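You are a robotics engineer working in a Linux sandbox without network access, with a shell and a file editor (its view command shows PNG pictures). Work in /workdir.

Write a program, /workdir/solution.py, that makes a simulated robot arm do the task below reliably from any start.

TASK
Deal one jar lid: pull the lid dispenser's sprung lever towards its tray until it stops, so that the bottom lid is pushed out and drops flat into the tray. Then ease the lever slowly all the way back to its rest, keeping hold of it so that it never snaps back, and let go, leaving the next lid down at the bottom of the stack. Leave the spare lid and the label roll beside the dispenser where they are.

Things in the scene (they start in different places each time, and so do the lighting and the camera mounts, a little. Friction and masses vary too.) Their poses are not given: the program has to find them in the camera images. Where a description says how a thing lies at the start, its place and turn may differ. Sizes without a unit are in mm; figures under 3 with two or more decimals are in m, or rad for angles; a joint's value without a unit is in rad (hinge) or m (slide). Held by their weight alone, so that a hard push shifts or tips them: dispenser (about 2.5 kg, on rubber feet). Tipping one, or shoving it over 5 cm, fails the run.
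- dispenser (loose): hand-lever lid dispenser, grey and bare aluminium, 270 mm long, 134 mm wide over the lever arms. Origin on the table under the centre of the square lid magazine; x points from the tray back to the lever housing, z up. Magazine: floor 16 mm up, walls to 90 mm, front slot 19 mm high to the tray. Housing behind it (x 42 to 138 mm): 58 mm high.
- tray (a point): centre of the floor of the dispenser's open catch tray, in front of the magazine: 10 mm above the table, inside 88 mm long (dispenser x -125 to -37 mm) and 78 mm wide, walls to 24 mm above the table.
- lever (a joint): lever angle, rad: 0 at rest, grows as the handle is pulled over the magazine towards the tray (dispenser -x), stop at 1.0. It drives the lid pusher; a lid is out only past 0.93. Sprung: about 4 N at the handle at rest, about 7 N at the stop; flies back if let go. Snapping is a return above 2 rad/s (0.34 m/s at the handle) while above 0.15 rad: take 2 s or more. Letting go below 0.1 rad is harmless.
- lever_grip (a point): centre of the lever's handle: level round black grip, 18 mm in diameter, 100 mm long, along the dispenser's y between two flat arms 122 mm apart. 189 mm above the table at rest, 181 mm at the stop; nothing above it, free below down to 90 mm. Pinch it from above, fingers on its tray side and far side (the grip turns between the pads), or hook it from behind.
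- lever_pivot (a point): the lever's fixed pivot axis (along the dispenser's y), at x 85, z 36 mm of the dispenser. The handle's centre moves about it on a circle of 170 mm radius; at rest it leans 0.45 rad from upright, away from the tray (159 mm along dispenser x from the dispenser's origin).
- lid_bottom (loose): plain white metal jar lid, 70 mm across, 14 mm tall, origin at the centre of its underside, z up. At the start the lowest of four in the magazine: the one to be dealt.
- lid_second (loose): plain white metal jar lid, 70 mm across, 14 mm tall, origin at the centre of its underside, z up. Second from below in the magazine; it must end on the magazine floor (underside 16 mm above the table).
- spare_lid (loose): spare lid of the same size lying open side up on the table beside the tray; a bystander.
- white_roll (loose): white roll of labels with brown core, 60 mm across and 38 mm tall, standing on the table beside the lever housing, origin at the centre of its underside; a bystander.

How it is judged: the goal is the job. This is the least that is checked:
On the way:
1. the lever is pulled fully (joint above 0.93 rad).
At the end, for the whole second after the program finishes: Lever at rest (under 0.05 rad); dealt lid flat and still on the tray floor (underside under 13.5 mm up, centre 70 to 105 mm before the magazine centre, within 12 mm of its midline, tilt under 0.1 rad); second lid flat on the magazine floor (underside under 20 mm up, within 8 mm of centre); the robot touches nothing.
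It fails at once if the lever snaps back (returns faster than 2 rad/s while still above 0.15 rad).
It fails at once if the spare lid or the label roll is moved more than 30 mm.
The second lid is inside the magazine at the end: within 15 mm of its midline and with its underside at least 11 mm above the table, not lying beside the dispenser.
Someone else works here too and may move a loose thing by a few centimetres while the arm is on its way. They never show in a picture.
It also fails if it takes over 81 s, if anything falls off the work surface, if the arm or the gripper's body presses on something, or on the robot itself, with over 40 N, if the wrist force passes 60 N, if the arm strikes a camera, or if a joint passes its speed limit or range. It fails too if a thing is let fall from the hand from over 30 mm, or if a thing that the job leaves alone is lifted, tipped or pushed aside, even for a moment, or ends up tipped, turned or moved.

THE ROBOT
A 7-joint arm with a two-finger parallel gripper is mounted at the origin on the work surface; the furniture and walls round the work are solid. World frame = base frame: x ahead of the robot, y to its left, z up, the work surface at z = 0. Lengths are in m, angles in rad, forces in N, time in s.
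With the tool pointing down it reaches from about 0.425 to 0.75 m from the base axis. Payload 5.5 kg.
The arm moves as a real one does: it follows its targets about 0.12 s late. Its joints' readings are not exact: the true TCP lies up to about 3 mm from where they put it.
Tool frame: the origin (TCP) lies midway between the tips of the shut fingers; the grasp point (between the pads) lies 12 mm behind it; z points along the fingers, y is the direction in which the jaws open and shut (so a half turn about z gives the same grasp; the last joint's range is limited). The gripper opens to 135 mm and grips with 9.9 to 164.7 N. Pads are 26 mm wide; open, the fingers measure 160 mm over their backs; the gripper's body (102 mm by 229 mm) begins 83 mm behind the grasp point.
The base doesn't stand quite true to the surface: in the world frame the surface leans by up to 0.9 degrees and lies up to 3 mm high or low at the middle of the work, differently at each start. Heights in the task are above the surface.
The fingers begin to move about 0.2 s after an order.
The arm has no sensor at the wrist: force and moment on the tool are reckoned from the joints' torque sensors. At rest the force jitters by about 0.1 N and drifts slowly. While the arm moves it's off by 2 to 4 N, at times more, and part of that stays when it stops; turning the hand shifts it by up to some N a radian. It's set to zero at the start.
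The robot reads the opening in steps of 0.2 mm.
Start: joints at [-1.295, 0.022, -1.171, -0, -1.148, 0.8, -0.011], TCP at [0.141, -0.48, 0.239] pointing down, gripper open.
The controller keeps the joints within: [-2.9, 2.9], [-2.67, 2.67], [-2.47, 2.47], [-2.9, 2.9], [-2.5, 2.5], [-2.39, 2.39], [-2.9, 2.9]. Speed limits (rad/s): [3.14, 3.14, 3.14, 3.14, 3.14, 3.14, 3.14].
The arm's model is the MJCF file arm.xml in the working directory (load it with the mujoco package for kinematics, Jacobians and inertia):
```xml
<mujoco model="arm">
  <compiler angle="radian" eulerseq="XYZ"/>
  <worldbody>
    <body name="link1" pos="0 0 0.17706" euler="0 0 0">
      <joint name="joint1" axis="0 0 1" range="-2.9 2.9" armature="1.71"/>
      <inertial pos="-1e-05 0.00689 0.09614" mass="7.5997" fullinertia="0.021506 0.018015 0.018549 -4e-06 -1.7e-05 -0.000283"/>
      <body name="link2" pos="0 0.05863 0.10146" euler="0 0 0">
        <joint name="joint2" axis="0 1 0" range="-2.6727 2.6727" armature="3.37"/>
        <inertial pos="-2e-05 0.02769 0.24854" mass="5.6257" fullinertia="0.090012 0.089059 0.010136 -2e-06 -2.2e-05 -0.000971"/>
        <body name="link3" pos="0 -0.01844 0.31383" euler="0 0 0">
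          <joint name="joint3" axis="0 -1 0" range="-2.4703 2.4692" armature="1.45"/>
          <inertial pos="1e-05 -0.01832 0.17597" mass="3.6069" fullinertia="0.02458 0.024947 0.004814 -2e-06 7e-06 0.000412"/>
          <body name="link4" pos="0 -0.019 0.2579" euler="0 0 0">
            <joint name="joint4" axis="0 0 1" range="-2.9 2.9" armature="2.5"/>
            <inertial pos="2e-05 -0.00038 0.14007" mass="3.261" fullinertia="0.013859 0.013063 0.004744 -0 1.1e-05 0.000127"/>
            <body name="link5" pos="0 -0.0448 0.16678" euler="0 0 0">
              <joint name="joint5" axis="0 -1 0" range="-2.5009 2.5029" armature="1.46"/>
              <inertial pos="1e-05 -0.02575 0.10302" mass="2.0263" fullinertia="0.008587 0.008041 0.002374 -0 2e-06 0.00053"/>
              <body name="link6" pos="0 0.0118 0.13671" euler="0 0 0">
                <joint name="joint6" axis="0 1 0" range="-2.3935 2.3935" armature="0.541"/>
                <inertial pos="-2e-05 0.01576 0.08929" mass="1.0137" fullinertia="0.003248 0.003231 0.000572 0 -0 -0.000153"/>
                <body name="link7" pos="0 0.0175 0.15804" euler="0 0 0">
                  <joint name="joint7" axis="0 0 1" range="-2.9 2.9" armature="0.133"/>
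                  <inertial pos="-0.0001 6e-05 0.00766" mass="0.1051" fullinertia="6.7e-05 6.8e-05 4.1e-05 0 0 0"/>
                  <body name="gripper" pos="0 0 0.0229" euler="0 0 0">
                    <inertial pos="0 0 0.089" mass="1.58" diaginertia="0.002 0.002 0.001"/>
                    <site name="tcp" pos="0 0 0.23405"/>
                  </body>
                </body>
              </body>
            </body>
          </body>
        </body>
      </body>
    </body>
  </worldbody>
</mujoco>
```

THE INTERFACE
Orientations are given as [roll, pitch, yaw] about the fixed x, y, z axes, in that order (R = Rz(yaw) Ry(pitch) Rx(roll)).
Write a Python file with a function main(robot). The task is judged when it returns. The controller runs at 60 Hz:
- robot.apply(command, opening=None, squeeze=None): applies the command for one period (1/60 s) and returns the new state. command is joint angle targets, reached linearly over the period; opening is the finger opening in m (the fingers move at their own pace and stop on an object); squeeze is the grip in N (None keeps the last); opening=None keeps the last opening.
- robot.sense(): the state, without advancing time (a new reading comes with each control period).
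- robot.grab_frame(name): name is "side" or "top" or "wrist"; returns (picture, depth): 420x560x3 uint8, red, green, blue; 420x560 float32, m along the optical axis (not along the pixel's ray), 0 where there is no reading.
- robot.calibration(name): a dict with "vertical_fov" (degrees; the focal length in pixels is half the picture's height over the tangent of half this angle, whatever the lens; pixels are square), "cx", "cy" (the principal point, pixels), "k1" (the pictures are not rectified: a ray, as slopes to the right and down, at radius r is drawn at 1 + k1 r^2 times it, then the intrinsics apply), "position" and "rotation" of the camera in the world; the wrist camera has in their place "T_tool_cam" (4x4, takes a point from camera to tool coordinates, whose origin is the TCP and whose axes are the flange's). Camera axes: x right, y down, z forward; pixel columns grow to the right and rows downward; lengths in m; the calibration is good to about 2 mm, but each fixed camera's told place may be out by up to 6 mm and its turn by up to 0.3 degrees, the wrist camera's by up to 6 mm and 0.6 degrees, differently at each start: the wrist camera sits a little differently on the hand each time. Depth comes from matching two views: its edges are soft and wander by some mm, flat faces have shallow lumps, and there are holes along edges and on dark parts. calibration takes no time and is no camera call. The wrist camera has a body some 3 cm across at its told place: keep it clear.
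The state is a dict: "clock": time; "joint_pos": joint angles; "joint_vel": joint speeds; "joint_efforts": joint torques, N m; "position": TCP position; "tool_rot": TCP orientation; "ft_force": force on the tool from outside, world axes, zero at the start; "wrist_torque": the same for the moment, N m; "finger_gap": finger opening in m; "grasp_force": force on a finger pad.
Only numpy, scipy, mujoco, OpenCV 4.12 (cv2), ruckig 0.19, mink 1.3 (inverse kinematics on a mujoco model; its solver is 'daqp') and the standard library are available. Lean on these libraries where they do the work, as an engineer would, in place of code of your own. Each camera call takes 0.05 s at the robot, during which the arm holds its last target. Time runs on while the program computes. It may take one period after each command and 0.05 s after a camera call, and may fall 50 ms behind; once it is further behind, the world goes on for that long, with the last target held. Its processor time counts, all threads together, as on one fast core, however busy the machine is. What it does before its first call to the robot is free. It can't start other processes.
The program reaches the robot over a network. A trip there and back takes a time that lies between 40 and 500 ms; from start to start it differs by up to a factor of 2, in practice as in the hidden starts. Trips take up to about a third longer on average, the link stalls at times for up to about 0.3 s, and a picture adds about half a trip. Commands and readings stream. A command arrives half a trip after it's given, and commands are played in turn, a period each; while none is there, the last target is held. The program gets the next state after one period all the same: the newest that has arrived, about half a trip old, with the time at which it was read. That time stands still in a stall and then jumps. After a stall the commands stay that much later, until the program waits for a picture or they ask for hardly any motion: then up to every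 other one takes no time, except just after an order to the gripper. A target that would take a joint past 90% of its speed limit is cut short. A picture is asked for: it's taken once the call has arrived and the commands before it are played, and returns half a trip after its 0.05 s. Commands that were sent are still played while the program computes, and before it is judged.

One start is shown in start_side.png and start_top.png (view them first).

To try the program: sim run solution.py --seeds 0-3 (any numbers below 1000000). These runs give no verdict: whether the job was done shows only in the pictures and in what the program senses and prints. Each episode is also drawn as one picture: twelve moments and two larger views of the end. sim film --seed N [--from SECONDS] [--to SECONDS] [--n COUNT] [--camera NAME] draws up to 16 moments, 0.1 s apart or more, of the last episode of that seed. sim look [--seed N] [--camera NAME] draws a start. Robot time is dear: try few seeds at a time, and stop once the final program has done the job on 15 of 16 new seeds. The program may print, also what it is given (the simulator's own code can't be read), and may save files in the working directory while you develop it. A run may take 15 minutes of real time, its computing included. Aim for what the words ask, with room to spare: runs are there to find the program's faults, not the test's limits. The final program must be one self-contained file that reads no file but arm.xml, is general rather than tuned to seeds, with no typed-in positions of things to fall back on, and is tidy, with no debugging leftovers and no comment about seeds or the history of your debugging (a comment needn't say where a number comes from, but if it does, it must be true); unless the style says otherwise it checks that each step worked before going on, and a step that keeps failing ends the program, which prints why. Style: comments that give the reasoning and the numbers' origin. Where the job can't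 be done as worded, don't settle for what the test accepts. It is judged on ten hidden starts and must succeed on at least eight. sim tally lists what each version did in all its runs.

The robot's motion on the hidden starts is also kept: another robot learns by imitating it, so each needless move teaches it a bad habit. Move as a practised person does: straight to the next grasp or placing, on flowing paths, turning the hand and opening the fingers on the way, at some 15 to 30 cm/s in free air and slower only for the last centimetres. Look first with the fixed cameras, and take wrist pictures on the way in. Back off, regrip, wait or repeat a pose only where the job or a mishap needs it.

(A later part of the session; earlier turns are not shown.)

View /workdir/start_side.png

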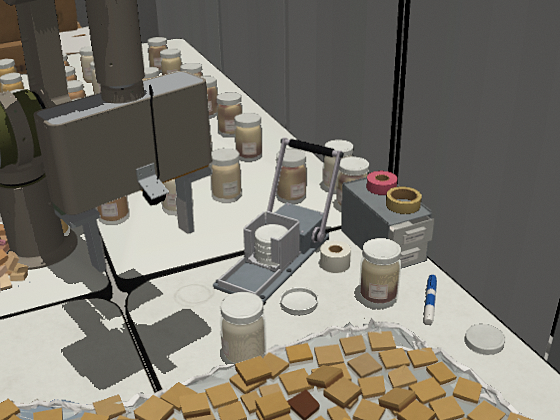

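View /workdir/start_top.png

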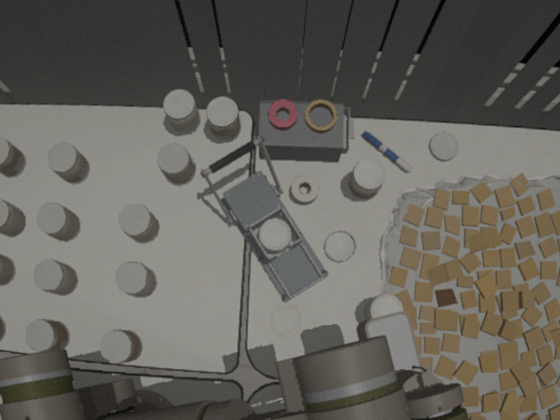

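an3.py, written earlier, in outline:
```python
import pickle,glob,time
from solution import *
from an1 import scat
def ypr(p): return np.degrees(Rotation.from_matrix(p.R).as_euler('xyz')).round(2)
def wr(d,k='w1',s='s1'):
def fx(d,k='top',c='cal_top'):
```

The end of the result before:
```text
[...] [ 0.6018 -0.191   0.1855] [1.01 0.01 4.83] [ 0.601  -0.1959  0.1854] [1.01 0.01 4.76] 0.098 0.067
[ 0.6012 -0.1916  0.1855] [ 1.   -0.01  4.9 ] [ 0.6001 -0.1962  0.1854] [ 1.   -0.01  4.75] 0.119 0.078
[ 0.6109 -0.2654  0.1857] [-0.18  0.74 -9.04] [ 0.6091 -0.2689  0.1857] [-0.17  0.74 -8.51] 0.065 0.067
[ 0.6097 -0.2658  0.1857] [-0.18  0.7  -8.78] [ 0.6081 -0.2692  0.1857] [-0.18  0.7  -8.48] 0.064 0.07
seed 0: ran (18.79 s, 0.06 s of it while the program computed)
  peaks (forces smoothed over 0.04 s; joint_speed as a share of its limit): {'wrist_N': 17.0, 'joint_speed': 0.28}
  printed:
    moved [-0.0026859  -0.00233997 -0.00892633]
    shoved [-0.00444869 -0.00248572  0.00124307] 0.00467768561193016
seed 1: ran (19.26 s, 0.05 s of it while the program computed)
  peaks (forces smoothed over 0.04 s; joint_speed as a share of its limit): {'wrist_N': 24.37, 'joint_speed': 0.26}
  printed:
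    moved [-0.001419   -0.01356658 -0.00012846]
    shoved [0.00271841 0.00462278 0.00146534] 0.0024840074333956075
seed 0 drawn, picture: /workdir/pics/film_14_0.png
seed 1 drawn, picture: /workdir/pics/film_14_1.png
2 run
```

```bash
cd /workdir; cat > an5.py <<'E'
import sys
from an3 import *
for f in sorted(glob.glob('data/r_*')):
    d=pickle.load(open(f,'rb')); D=Pose(*d['D']); print(f)
    for i,(tag,a,pp,r) in enumerate(d['log']):
        if tag=='a' and i<160: continue
        if i%(5 if tag in('close','creep','hold','open') else 10): continue
        L=D.to_local(r['position']+0.016*UP)-PIVOT
        print('%5s t%6.2f cmd %.3f ang %.3f rad %.1f y %.1f'%(tag,r['clock'],a,0.45-np.arcsin(L[0]/.17),np.hypot(L[0],L[2])*1e3,L[1]*1e3),(r['ft_force']@D.R).round(1),'gap %.1f gf %.1f'%(r['finger_gap']*1e3,r['grasp_force']))
E
python an5.py
```

View /workdir/pics/film_14_1.png

```text
data/r_2151.pkl
    a t  3.12 cmd 0.000 ang 0.403 rad 213.8 y 17.7 [ 4.   0.7 -0.3] gap 90.0 gf 0.0
 down t  4.12 cmd 0.000 ang -0.007 rad 226.9 y 14.2 [ 4.8  1.5 -2. ] gap 90.0 gf 0.0
 down t  4.26 cmd 0.000 ang -0.007 rad 226.9 y 14.2 [ 4.7  1.5 -2. ] gap 90.0 gf 0.0
 down t  4.44 cmd 0.000 ang -0.007 rad 226.9 y 14.2 [ 4.7  1.6 -2.1] gap 90.0 gf 0.0
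 down t  4.61 cmd 0.000 ang -0.007 rad 226.9 y 14.2 [ 4.6  1.7 -2.1] gap 90.0 gf 0.0
 down t  4.78 cmd 0.000 ang -0.008 rad 226.3 y 14.0 [5.3 1.1 0.2] gap 90.0 gf 0.0
 down t  4.94 cmd 0.000 ang -0.014 rad 212.7 y 11.4 [ 3.7 -0.   0.1] gap 90.0 gf 0.0
close t  5.00 cmd 0.000 ang -0.012 rad 206.3 y 10.0 [2.4 0.2 0.4] gap 90.0 gf 0.0
close t  5.08 cmd 0.000 ang -0.007 rad 197.8 y 7.9 [3.  0.6 0.4] gap 90.0 gf 0.0
close t  5.18 cmd 0.000 ang -0.000 rad 185.6 y 4.6 [4.1 1.  1.2] gap 90.0 gf 0.0
close t  5.27 cmd 0.000 ang 0.004 rad 179.6 y 3.0 [5.1 1.6 1.4] gap 90.0 gf 0.0
close t  5.36 cmd 0.000 ang 0.007 rad 174.5 y 1.5 [4.2 0.9 1.3] gap 90.0 gf 0.0
close t  5.44 cmd 0.000 ang 0.009 rad 171.4 y 0.5 [3.5 0.8 1.8] gap 90.0 gf 0.0
close t  5.53 cmd 0.000 ang 0.010 rad 170.3 y 0.2 [3.6 0.9 2. ] gap 90.0 gf 0.0
close t  5.59 cmd 0.000 ang 0.010 rad 170.1 y 0.1 [3.6 1.  2.1] gap 90.0 gf 0.0
close t  5.67 cmd 0.000 ang 0.010 rad 170.1 y -0.0 [3.5 1.2 2.1] gap 85.7 gf 0.0
close t  5.78 cmd 0.000 ang 0.010 rad 170.1 y -0.0 [3.4 1.2 2.2] gap 68.0 gf 0.0
close t  5.83 cmd 0.000 ang 0.010 rad 170.1 y -0.0 [3.4 1.1 2.2] gap 56.5 gf 0.0
close t  5.92 cmd 0.000 ang 0.010 rad 170.1 y -0.0 [3.3 1.1 2.1] gap 39.8 gf 0.0
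close t  6.00 cmd 0.000 ang 0.010 rad 170.1 y -0.0 [3.3 1.3 2.2] gap 23.0 gf 0.0
close t  6.09 cmd 0.000 ang 0.008 rad 170.2 y -0.2 [9.3 4.6 5.3] gap 17.6 gf 12.0
close t  6.19 cmd 0.000 ang 0.008 rad 170.2 y -0.2 [9.4 4.8 4.9] gap 17.6 gf 12.0
close t  6.28 cmd 0.000 ang 0.008 rad 170.2 y -0.2 [9.4 4.9 4.9] gap 17.6 gf 12.0
close t  6.36 cmd 0.000 ang 0.008 rad 170.2 y -0.2 [9.5 4.9 4.9] gap 17.6 gf 12.0
close t  6.42 cmd 0.000 ang 0.008 rad 170.2 y -0.2 [9.5 5.  4.9] gap 17.6 gf 12.0
 pull t  6.61 cmd 0.013 ang 0.008 rad 170.2 y -0.2 [9.5 4.9 4.9] gap 17.6 gf 12.0
 pull t  6.75 cmd 0.033 ang 0.008 rad 170.2 y -0.2 [9.5 5.  4.9] gap 17.6 gf 12.0
 pull t  6.92 cmd 0.080 ang 0.008 rad 170.2 y -0.2 [9.5 4.9 4.9] gap 17.6 gf 12.0
 pull t  7.08 cmd 0.159 ang 0.008 rad 170.2 y -0.2 [9.5 4.9 5. ] gap 17.6 gf 12.0
 pull t  7.28 cmd 0.266 ang 0.014 rad 169.9 y -0.9 [18.  11.9 20.3] gap 17.6 gf 12.0
 pull t  7.44 cmd 0.391 ang 0.045 rad 169.1 y -2.9 [16.  12.4 17.1] gap 17.8 gf 12.0
 pull t  7.60 cmd 0.525 ang 0.109 rad 168.5 y -3.1 [14.4 10.8 14.5] gap 17.6 gf 12.0
 pull t  7.78 cmd 0.656 ang 0.198 rad 167.9 y -3.4 [14.3  6.5 14.1] gap 17.6 gf 12.0
 pull t  7.89 cmd 0.771 ang 0.282 rad 167.3 y -3.0 [12.2  1.9  9. ] gap 17.6 gf 12.0
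 pull t  8.09 cmd 0.862 ang 0.440 rad 166.6 y -3.0 [11.   2.6  8.5] gap 17.6 gf 12.0
 pull t  8.26 cmd 0.922 ang 0.575 rad 166.4 y -3.0 [9.9 3.3 6.8] gap 17.6 gf 12.0
 pull t  8.44 cmd 0.952 ang 0.712 rad 166.3 y -3.0 [9.2 2.6 5.2] gap 17.6 gf 12.0
 pull t  8.59 cmd 0.960 ang 0.799 rad 166.4 y -2.9 [9.  2.4 6.3] gap 17.6 gf 12.0
creep t  8.70 cmd 0.962 ang 0.848 rad 166.4 y -2.9 [8.4 2.3 6.1] gap 17.6 gf 12.0
creep t  8.77 cmd 0.966 ang 0.874 rad 166.5 y -2.9 [9.8 2.4 5.7] gap 17.6 gf 12.0
creep t  8.85 cmd 0.970 ang 0.903 rad 166.5 y -2.8 [8.8 2.7 7.4] gap 17.6 gf 12.0
creep t  8.93 cmd 0.974 ang 0.924 rad 166.5 y -2.8 [8.  2.6 6.2] gap 17.6 gf 12.0
creep t  9.02 cmd 0.978 ang 0.939 rad 166.6 y -2.8 [8.6 2.4 5.9] gap 17.6 gf 12.0
creep t  9.09 cmd 0.982 ang 0.946 rad 166.6 y -2.8 [8.7 1.8 5.6] gap 17.6 gf 12.0
creep t  9.17 cmd 0.987 ang 0.950 rad 166.6 y -2.8 [8.3 1.7 6.5] gap 17.6 gf 12.0
creep t  9.25 cmd 0.991 ang 0.954 rad 166.6 y -2.8 [8.9 1.9 6.4] gap 17.6 gf 12.0
creep t  9.32 cmd 0.995 ang 0.957 rad 166.6 y -2.8 [8.8 2.4 6.7] gap 17.6 gf 12.0
creep t  9.39 cmd 0.999 ang 0.961 rad 166.6 y -2.8 [8.6 2.3 6.5] gap 17.6 gf 12.0
creep t  9.53 cmd 1.003 ang 0.967 rad 166.6 y -2.8 [8.8 2.  6.4] gap 17.6 gf 12.0
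creep t  9.61 cmd 1.008 ang 0.972 rad 166.6 y -2.8 [9.1 2.1 6.6] gap 17.6 gf 12.0
creep t  9.69 cmd 1.012 ang 0.976 rad 166.6 y -2.8 [9.1 1.9 7.2] gap 17.6 gf 12.0
creep t  9.78 cmd 1.016 ang 0.980 rad 166.7 y -2.8 [8.7 2.5 7.2] gap 17.6 gf 12.0
creep t  9.78 cmd 1.020 ang 0.980 rad 166.7 y -2.8 [8.7 2.5 7.2] gap 17.6 gf 12.0
creep t  9.86 cmd 1.024 ang 0.984 rad 166.7 y -2.8 [8.3 2.4 7.1] gap 17.6 gf 12.0
creep t 10.01 cmd 1.028 ang 0.992 rad 166.7 y -2.8 [8.1 2.4 7. ] gap 17.6 gf 12.0
 hold t 10.08 cmd 1.030 ang 0.995 rad 166.7 y -2.8 [8.  2.1 7. ] gap 17.6 gf 12.0
 hold t 10.19 cmd 1.030 ang 1.001 rad 166.7 y -2.8 [9.1 1.7 6.5] gap 17.6 gf 12.0
 hold t 10.25 cmd 1.030 ang 1.004 rad 166.7 y -2.8 [8.3 1.7 6.7] gap 17.6 gf 12.0
 hold t 10.33 cmd 1.030 ang 1.007 rad 166.7 y -2.8 [12.   2.6  8.9] gap 17.6 gf 12.0
 hold t 10.43 cmd 1.030 ang 1.008 rad 166.7 y -2.9 [14.9  3.3 10.9] gap 17.6 gf 12.0
 hold t 10.53 cmd 1.030 ang 1.010 rad 166.8 y -2.9 [19.7  4.7 14. ] gap 17.8 gf 12.0
 hold t 10.57 cmd 1.030 ang 1.011 rad 166.8 y -3.0 [21.1  5.  15.6] gap 17.8 gf 12.0
 back t 11.46 cmd 1.030 ang 1.014 rad 167.0 y -3.1 [20.   4.6 16.9] gap 17.8 gf 12.0
 back t 11.62 cmd 1.024 ang 1.014 rad 167.0 y -3.1 [20.   4.6 16.9] gap 17.8 gf 12.0
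 back t 11.80 cmd 1.007 ang 1.014 rad 167.0 y -3.1 [19.9  4.6 16.8] gap 17.8 gf 12.0
 back t 11.93 cmd 0.976 ang 1.014 rad 167.0 y -3.1 [19.9  4.6 16.9] gap 17.8 gf 12.0
 back t 12.13 cmd 0.930 ang 1.014 rad 167.0 y -3.1 [19.9  4.6 16.9] gap 17.8 gf 12.0
 back t 12.30 cmd 0.868 ang 1.014 rad 167.0 y -3.1 [20.   4.6 16.9] gap 17.8 gf 12.0
 back t 12.47 cmd 0.792 ang 1.002 rad 166.8 y -3.2 [ 1.8  5.7 13.9] gap 17.6 gf 12.0
 back t 12.62 cmd 0.704 ang 0.964 rad 166.7 y -3.2 [10.9  4.1 -2.2] gap 17.6 gf 12.0
 back t 12.78 cmd 0.609 ang 0.914 rad 166.3 y -3.2 [10.3  2.1 -4.3] gap 17.6 gf 12.0
 back t 12.96 cmd 0.510 ang 0.848 rad 166.1 y -2.9 [10.7 -2.  -6. ] gap 17.6 gf 12.0
 back t 13.13 cmd 0.411 ang 0.765 rad 165.6 y -2.4 [ 9.1 -1.6 -7.7] gap 17.5 gf 12.3
 back t 13.29 cmd 0.317 ang 0.679 rad 164.9 y -1.9 [  9.5  -0.5 -11.2] gap 17.3 gf 12.7
 back t 13.38 cmd 0.232 ang 0.628 rad 164.5 y -1.5 [  7.7  -0.7 -10.8] gap 17.1 gf 12.7
 back t 13.62 cmd 0.159 ang 0.483 rad 166.9 y -0.2 [  5.7   0.2 -15.9] gap 17.5 gf 12.0
 back t 13.81 cmd 0.099 ang 0.365 rad 168.7 y -0.1 [  5.4  -0.9 -17.4] gap 17.6 gf 12.0
 back t 13.96 cmd 0.056 ang 0.282 rad 169.3 y 0.2 [  3.    1.  -18.2] gap 17.6 gf 12.0
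 back t 14.12 cmd 0.028 ang 0.206 rad 169.4 y 0.4 [  1.5   0.7 -17.6] gap 17.6 gf 12.0
 back t 14.27 cmd 0.014 ang 0.145 rad 169.4 y 0.6 [ -3.5   0.9 -19.8] gap 17.6 gf 12.0
 back t 14.40 cmd 0.010 ang 0.098 rad 169.7 y 0.4 [ -0.3   1.5 -17.8] gap 17.6 gf 12.0
 back t 14.61 cmd 0.010 ang 0.049 rad 169.8 y 0.8 [  0.8   1.2 -18.5] gap 17.6 gf 12.0
 back t 14.74 cmd 0.010 ang 0.030 rad 169.7 y 0.9 [  0.8   0.9 -17.7] gap 17.6 gf 12.0
 back t 14.96 cmd 0.010 ang 0.016 rad 169.8 y 1.1 [  0.8   1.5 -17.6] gap 17.6 gf 12.0
 open t 15.13 cmd 0.000 ang 0.014 rad 169.7 y 1.1 [  0.5   1.2 -17.5] gap 17.6 gf 12.0
 open t 15.22 cmd 0.000 ang 0.014 rad 169.7 y 1.1 [  0.5   1.2 -17.6] gap 17.6 gf 12.0
 open t 15.29 cmd 0.000 ang 0.014 rad 169.7 y 1.1 [  0.5   1.2 -17.5] gap 17.6 gf 12.0
 open t 15.36 cmd 0.000 ang 0.014 rad 169.7 y 1.1 [  0.4   1.4 -17.4] gap 17.6 gf 12.0
 open t 15.44 cmd 0.000 ang 0.012 rad 169.9 y 0.5 [  0.5   1.4 -17.7] gap 17.6 gf 12.0
 open t 15.53 cmd 0.000 ang 0.011 rad 169.9 y 0.3 [  0.1   1.6 -17.7] gap 17.6 gf 12.0
 open t 15.62 cmd 0.000 ang 0.011 rad 170.0 y 0.2 [ -0.    1.6 -17.8] gap 17.6 gf 12.0
 open t 15.70 cmd 0.000 ang 0.011 rad 170.0 y 0.1 [ -0.1   1.7 -17.8] gap 17.6 gf 12.0
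 open t 15.78 cmd 0.000 ang 0.004 rad 171.2 y -1.2 [ 6.2  2.4 -3.9] gap 23.2 gf 1.8
 open t 15.87 cmd 0.000 ang 0.000 rad 172.0 y -2.0 [ 2.8  1.9 -0.9] gap 38.0 gf 0.0
 open t 15.97 cmd 0.000 ang 0.000 rad 172.0 y -2.0 [ 2.9  2.2 -1. ] gap 56.3 gf 0.0
 open t 16.03 cmd 0.000 ang 0.000 rad 172.0 y -2.0 [ 2.7  2.3 -1. ] gap 58.9 gf 0.0
   up t 16.10 cmd 0.000 ang 0.001 rad 172.0 y -2.0 [ 2.8  2.2 -1. ] gap 59.8 gf 0.0
   up t 16.27 cmd 0.000 ang 0.000 rad 172.0 y -2.0 [ 2.7  2.2 -1. ] gap 59.9 gf 0.0
   up t 16.46 cmd 0.000 ang 0.000 rad 172.0 y -2.0 [ 2.7  2.2 -1. ] gap 59.9 gf 0.0
   up t 16.62 cmd 0.000 ang 0.000 rad 172.0 y -2.0 [ 2.7  2.2 -1. ] gap 59.9 gf 0.0
   up t 16.80 cmd 0.000 ang -0.005 rad 177.5 y -3.6 [ 2.4  1.3 -1.9] gap 59.9 gf 0.0
data/r_3020.pkl
    a t  3.10 cmd 0.000 ang 0.197 rad 227.9 y -15.7 [ 3.8  0.9 -1.6] gap 90.0 gf 0.0
 down t  3.86 cmd 0.000 ang -0.011 rad 235.5 y 3.0 [-0.  -0.5 -0.8] gap 90.0 gf 0.0
 down t  4.03 cmd 0.000 ang -0.012 rad 235.5 y 3.0 [-0.1 -0.4 -0.8] gap 90.0 gf 0.0
 down t  4.16 cmd 0.000 ang -0.012 rad 235.5 y 3.1 [-0.1 -0.4 -0.8] gap 90.0 gf 0.0
 down t  4.37 cmd 0.000 ang -0.012 rad 235.5 y 3.1 [-0.1 -0.3 -0.6] gap 90.0 gf 0.0
 down t  4.51 cmd 0.000 ang -0.017 rad 226.6 y 2.8 [ 2.4 -0.9 -0.1] gap 90.0 gf 0.0
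 down t  4.69 cmd 0.000 ang -0.009 rad 211.6 y 3.1 [ 0.7 -0.4  1. ] gap 90.0 gf 0.0
close t  4.79 cmd 0.000 ang -0.007 rad 201.2 y 3.1 [ 0.7 -0.6 -0.4] gap 90.0 gf 0.0
close t  4.84 cmd 0.000 ang -0.005 rad 194.9 y 3.1 [ 1.5 -0.6 -0.3] gap 90.0 gf 0.0
close t  4.94 cmd 0.000 ang -0.001 rad 183.1 y 3.3 [ 1.   0.3 -2.1] gap 90.0 gf 0.0
close t  5.02 cmd 0.000 ang 0.001 rad 176.5 y 3.3 [ 1.   0.3 -2.5] gap 90.0 gf 0.0
close t  5.11 cmd 0.000 ang 0.005 rad 171.8 y 2.5 [ 1.1 -0.7 -1.5] gap 90.0 gf 0.0
close t  5.18 cmd 0.000 ang 0.006 rad 170.4 y 1.8 [ 0.8 -1.4 -0.7] gap 90.0 gf 0.0
close t  5.23 cmd 0.000 ang 0.007 rad 170.2 y 1.3 [ 1.1 -1.2 -0.3] gap 90.0 gf 0.0
close t  5.37 cmd 0.000 ang 0.008 rad 170.3 y 0.5 [ 1.1 -0.9 -0.4] gap 84.4 gf 0.0
close t  5.45 cmd 0.000 ang 0.009 rad 170.2 y 0.2 [ 1.2 -1.1 -0.4] gap 69.7 gf 0.0
close t  5.52 cmd 0.000 ang 0.009 rad 170.2 y 0.1 [ 1.3 -1.1 -0.5] gap 56.5 gf 0.0
close t  5.62 cmd 0.000 ang 0.010 rad 170.1 y 0.0 [ 1.2 -1.  -0.6] gap 34.7 gf 0.0
close t  5.70 cmd 0.000 ang 0.007 rad 170.4 y -0.1 [11.6  0.9  7.1] gap 19.6 gf 4.5
close t  5.78 cmd 0.000 ang 0.002 rad 170.8 y -0.3 [ 6.1  3.3 -1.6] gap 17.6 gf 12.0
close t  5.86 cmd 0.000 ang 0.002 rad 170.8 y -0.3 [ 6.5  3.3 -1.5] gap 17.6 gf 12.0
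close t  5.95 cmd 0.000 ang 0.002 rad 170.8 y -0.3 [ 6.5  3.2 -1.4] gap 17.6 gf 12.0
close t  6.03 cmd 0.000 ang 0.002 rad 170.8 y -0.3 [ 6.5  3.2 -1.4] gap 17.6 gf 12.0
close t  6.08 cmd 0.000 ang 0.002 rad 170.8 y -0.3 [ 6.5  3.2 -1.5] gap 17.6 gf 12.0
close t  6.20 cmd 0.000 ang 0.002 rad 170.8 y -0.3 [ 6.5  3.2 -1.4] gap 17.6 gf 12.0
 pull t  6.36 cmd 0.013 ang 0.002 rad 170.8 y -0.3 [ 6.5  3.2 -1.5] gap 17.6 gf 12.0
 pull t  6.54 cmd 0.033 ang 0.002 rad 170.8 y -0.3 [ 6.5  3.2 -1.4] gap 17.6 gf 12.0
 pull t  6.70 cmd 0.080 ang 0.002 rad 170.8 y -0.3 [ 6.5  3.2 -1.4] gap 17.6 gf 12.0
 pull t  6.86 cmd 0.159 ang 0.007 rad 170.8 y -0.1 [ 6.6  0.6 -1.5] gap 17.6 gf 12.0
 pull t  7.03 cmd 0.266 ang 0.032 rad 171.0 y -0.1 [ 7.9  0.5 -2.7] gap 17.6 gf 12.0
 pull t  7.17 cmd 0.391 ang 0.074 rad 171.2 y -0.1 [8.2 2.5 0.1] gap 17.6 gf 12.0
 pull t  7.35 cmd 0.525 ang 0.149 rad 171.6 y -0.1 [10.1  2.6  1.6] gap 17.6 gf 12.0
 pull t  7.52 cmd 0.656 ang 0.242 rad 172.2 y -0.1 [12.7  5.9  6.7] gap 17.6 gf 12.0
 pull t  7.69 cmd 0.771 ang 0.371 rad 172.4 y -0.2 [11.4  6.   8.3] gap 17.6 gf 12.0
 pull t  7.87 cmd 0.862 ang 0.508 rad 171.6 y -0.3 [10.8  4.6  7.3] gap 17.6 gf 12.0
 pull t  8.03 cmd 0.922 ang 0.638 rad 171.1 y -0.4 [9.2 3.4 6.4] gap 17.6 gf 12.0
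 pull t  8.20 cmd 0.952 ang 0.753 rad 170.7 y -0.5 [8.4 2.6 6.3] gap 17.6 gf 12.0
 pull t  8.35 cmd 0.960 ang 0.836 rad 170.5 y -0.6 [7.3 0.8 7. ] gap 17.6 gf 12.0
creep t  8.43 cmd 0.962 ang 0.871 rad 170.4 y -0.6 [6.8 1.  6.5] gap 17.6 gf 12.0
creep t  8.53 cmd 0.966 ang 0.903 rad 170.3 y -0.6 [8.  2.1 5.1] gap 17.6 gf 12.0
creep t  8.62 cmd 0.970 ang 0.923 rad 170.3 y -0.6 [7.2 1.2 5.9] gap 17.6 gf 12.0
creep t  8.68 cmd 0.974 ang 0.932 rad 170.2 y -0.6 [7.3 1.5 6.1] gap 17.6 gf 12.0
creep t  8.77 cmd 0.978 ang 0.939 rad 170.3 y -0.6 [7.9 1.6 5.1] gap 17.6 gf 12.0
creep t  8.82 cmd 0.982 ang 0.941 rad 170.2 y -0.6 [7.3 1.9 6.1] gap 17.6 gf 12.0
creep t  8.95 cmd 0.987 ang 0.945 rad 170.2 y -0.6 [7.1 1.6 6.4] gap 17.6 gf 12.0
creep t  9.02 cmd 0.991 ang 0.948 rad 170.2 y -0.6 [6.8 1.3 6.5] gap 17.6 gf 12.0
creep t  9.10 cmd 0.995 ang 0.952 rad 170.2 y -0.6 [6.8 1.1 6.3] gap 17.6 gf 12.0
creep t  9.20 cmd 0.999 ang 0.957 rad 170.2 y -0.6 [7.2 1.  7. ] gap 17.6 gf 12.0
creep t  9.28 cmd 1.003 ang 0.961 rad 170.1 y -0.6 [6.8 1.3 7.1] gap 17.6 gf 12.0
creep t  9.38 cmd 1.008 ang 0.966 rad 170.1 y -0.6 [7.3 1.5 6.9] gap 17.6 gf 12.0
creep t  9.45 cmd 1.012 ang 0.970 rad 170.1 y -0.6 [7.  1.3 6.8] gap 17.6 gf 12.0
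creep t  9.53 cmd 1.016 ang 0.974 rad 170.1 y -0.6 [7.5 1.1 6.4] gap 17.6 gf 12.0
creep t  9.59 cmd 1.020 ang 0.977 rad 170.1 y -0.6 [7.2 1.1 6.5] gap 17.6 gf 12.0
creep t  9.69 cmd 1.024 ang 0.981 rad 170.1 y -0.6 [7.  0.4 6.5] gap 17.6 gf 12.0
creep t  9.78 cmd 1.028 ang 0.985 rad 170.1 y -0.6 [7.3 0.2 6.6] gap 17.6 gf 12.0
 hold t  9.87 cmd 1.030 ang 0.990 rad 170.1 y -0.6 [7.4 0.4 6.6] gap 17.6 gf 12.0
 hold t  9.95 cmd 1.030 ang 0.994 rad 170.0 y -0.6 [7.5 0.1 7.3] gap 17.6 gf 12.0
 hold t 10.03 cmd 1.030 ang 0.998 rad 170.0 y -0.6 [7.9 0.1 7.3] gap 17.6 gf 12.0
 hold t 10.11 cmd 1.030 ang 0.998 rad 170.0 y -0.7 [ 8.8  1.9 10.2] gap 17.6 gf 12.0
 hold t 10.19 cmd 1.030 ang 0.999 rad 170.0 y -0.8 [10.4  3.1 11.9] gap 17.6 gf 12.0
 hold t 10.28 cmd 1.030 ang 1.000 rad 170.0 y -0.8 [11.5  3.6 13.2] gap 17.6 gf 12.0
 hold t 10.37 cmd 1.030 ang 1.000 rad 170.0 y -0.8 [11.8  3.9 13.4] gap 17.6 gf 12.0
 back t 11.12 cmd 1.030 ang 1.000 rad 170.0 y -0.8 [11.8  3.9 13.4] gap 17.6 gf 12.0
 back t 11.31 cmd 1.024 ang 1.000 rad 170.0 y -0.8 [11.8  3.9 13.4] gap 17.6 gf 12.0
 back t 11.47 cmd 1.007 ang 1.000 rad 170.0 y -0.8 [11.8  3.9 13.4] gap 17.6 gf 12.0
 back t 11.63 cmd 0.976 ang 1.000 rad 170.0 y -0.8 [11.7  3.9 13.5] gap 17.6 gf 12.0
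 back t 11.80 cmd 0.930 ang 1.000 rad 170.0 y -0.8 [11.8  4.  13.4] gap 17.6 gf 12.0
 back t 11.93 cmd 0.868 ang 0.995 rad 170.1 y -1.1 [8.7 7.  2.7] gap 17.6 gf 12.0
 back t 12.14 cmd 0.792 ang 0.972 rad 170.5 y -2.2 [10.7  4.8 -5. ] gap 17.6 gf 12.0
 back t 12.26 cmd 0.704 ang 0.942 rad 170.4 y -2.6 [ 9.5  5.3 -6.5] gap 17.6 gf 12.0
 back t 12.46 cmd 0.609 ang 0.870 rad 170.4 y -2.7 [ 8.2  5.2 -7.6] gap 17.6 gf 12.0
 back t 12.62 cmd 0.510 ang 0.806 rad 170.2 y -2.8 [ 9.2  3.5 -9.8] gap 17.6 gf 12.0
 back t 12.80 cmd 0.411 ang 0.717 rad 170.3 y -3.0 [ 8.4  3.8 -8. ] gap 17.6 gf 12.0
 back t 12.93 cmd 0.317 ang 0.642 rad 170.5 y -3.2 [ 6.9  0.9 -4.4] gap 17.6 gf 12.0
 back t 13.13 cmd 0.232 ang 0.525 rad 170.6 y -3.4 [ 5.9  0.7 -3.7] gap 17.6 gf 12.0
 back t 13.30 cmd 0.159 ang 0.425 rad 170.7 y -3.2 [ 4.6 -5.2 -4.1] gap 17.6 gf 12.0
 back t 13.47 cmd 0.099 ang 0.323 rad 170.5 y -2.6 [ 1.6 -6.  -3.1] gap 17.6 gf 12.0
 back t 13.63 cmd 0.056 ang 0.238 rad 170.4 y -2.5 [ 3.9 -7.3 -4.1] gap 17.6 gf 12.0
 back t 13.80 cmd 0.028 ang 0.164 rad 170.3 y -2.4 [ 5. -5. -3.] gap 17.6 gf 12.0
 back t 13.96 cmd 0.014 ang 0.108 rad 170.2 y -2.3 [ 1.8 -4.7 -1.8] gap 17.6 gf 12.0
 back t 14.13 cmd 0.010 ang 0.060 rad 170.2 y -2.1 [ 2.9 -3.9 -2.8] gap 17.6 gf 12.0
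 back t 14.26 cmd 0.010 ang 0.038 rad 170.1 y -2.1 [ 2.  -4.  -1.6] gap 17.6 gf 12.0
 back t 14.47 cmd 0.010 ang 0.019 rad 170.1 y -2.0 [ 0.8 -5.2  0.6] gap 17.6 gf 12.0
 back t 14.61 cmd 0.010 ang 0.018 rad 170.1 y -1.9 [-1.  -6.8  1.8] gap 17.6 gf 12.0
 open t 14.81 cmd 0.000 ang 0.018 rad 170.1 y -1.9 [-1.2 -6.6  1.7] gap 17.6 gf 12.0
 open t 14.82 cmd 0.000 ang 0.018 rad 170.1 y -1.9 [-1.2 -6.6  1.7] gap 17.6 gf 12.0
 open t 14.90 cmd 0.000 ang 0.018 rad 170.1 y -1.9 [-1.2 -6.7  1.7] gap 17.6 gf 12.0
 open t 15.03 cmd 0.000 ang 0.018 rad 170.1 y -1.9 [-1.2 -6.7  1.7] gap 17.6 gf 12.0
 open t 15.12 cmd 0.000 ang 0.018 rad 170.1 y -1.9 [-1.3 -6.6  1.7] gap 17.6 gf 12.0
 open t 15.22 cmd 0.000 ang 0.018 rad 170.1 y -1.9 [-1.2 -6.7  1.7] gap 17.6 gf 12.0
 open t 15.30 cmd 0.000 ang 0.018 rad 170.1 y -1.6 [ 0.6 -0.9 -0.2] gap 22.1 gf 0.0
 open t 15.38 cmd 0.000 ang 0.015 rad 170.1 y -0.9 [ 0.3 -1.1 -0.6] gap 36.4 gf 0.0
 open t 15.46 cmd 0.000 ang 0.011 rad 170.1 y -0.6 [ 0.7 -1.  -0.6] gap 51.1 gf 0.0
 open t 15.52 cmd 0.000 ang 0.013 rad 169.9 y -0.2 [ 0.2 -1.3 -0.6] gap 57.4 gf 0.0
 open t 15.57 cmd 0.000 ang 0.013 rad 169.8 y -0.0 [ 0.7 -1.6 -0.7] gap 59.2 gf 0.0
 open t 15.66 cmd 0.000 ang 0.011 rad 169.9 y 0.0 [ 1.2 -1.2 -0.9] gap 59.9 gf 0.0
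   up t 15.78 cmd 0.000 ang 0.010 rad 170.0 y 0.1 [ 1.2 -0.9 -0.9] gap 59.9 gf 0.0
   up t 15.93 cmd 0.000 ang 0.010 rad 170.0 y 0.1 [ 1.1 -0.8 -0.8] gap 59.9 gf 0.0
   up t 16.12 cmd 0.000 ang 0.009 rad 170.0 y 0.1 [ 1.  -0.8 -0.8] gap 59.9 gf 0.0
   up t 16.30 cmd 0.000 ang 0.012 rad 171.0 y 0.2 [ 0.9 -0.9 -1.5] gap 59.9 gf 0.0
   up t 16.40 cmd 0.000 ang 0.013 rad 175.3 y 0.3 [ 0.3 -1.2 -2.1] gap 59.9 gf 0.0
```

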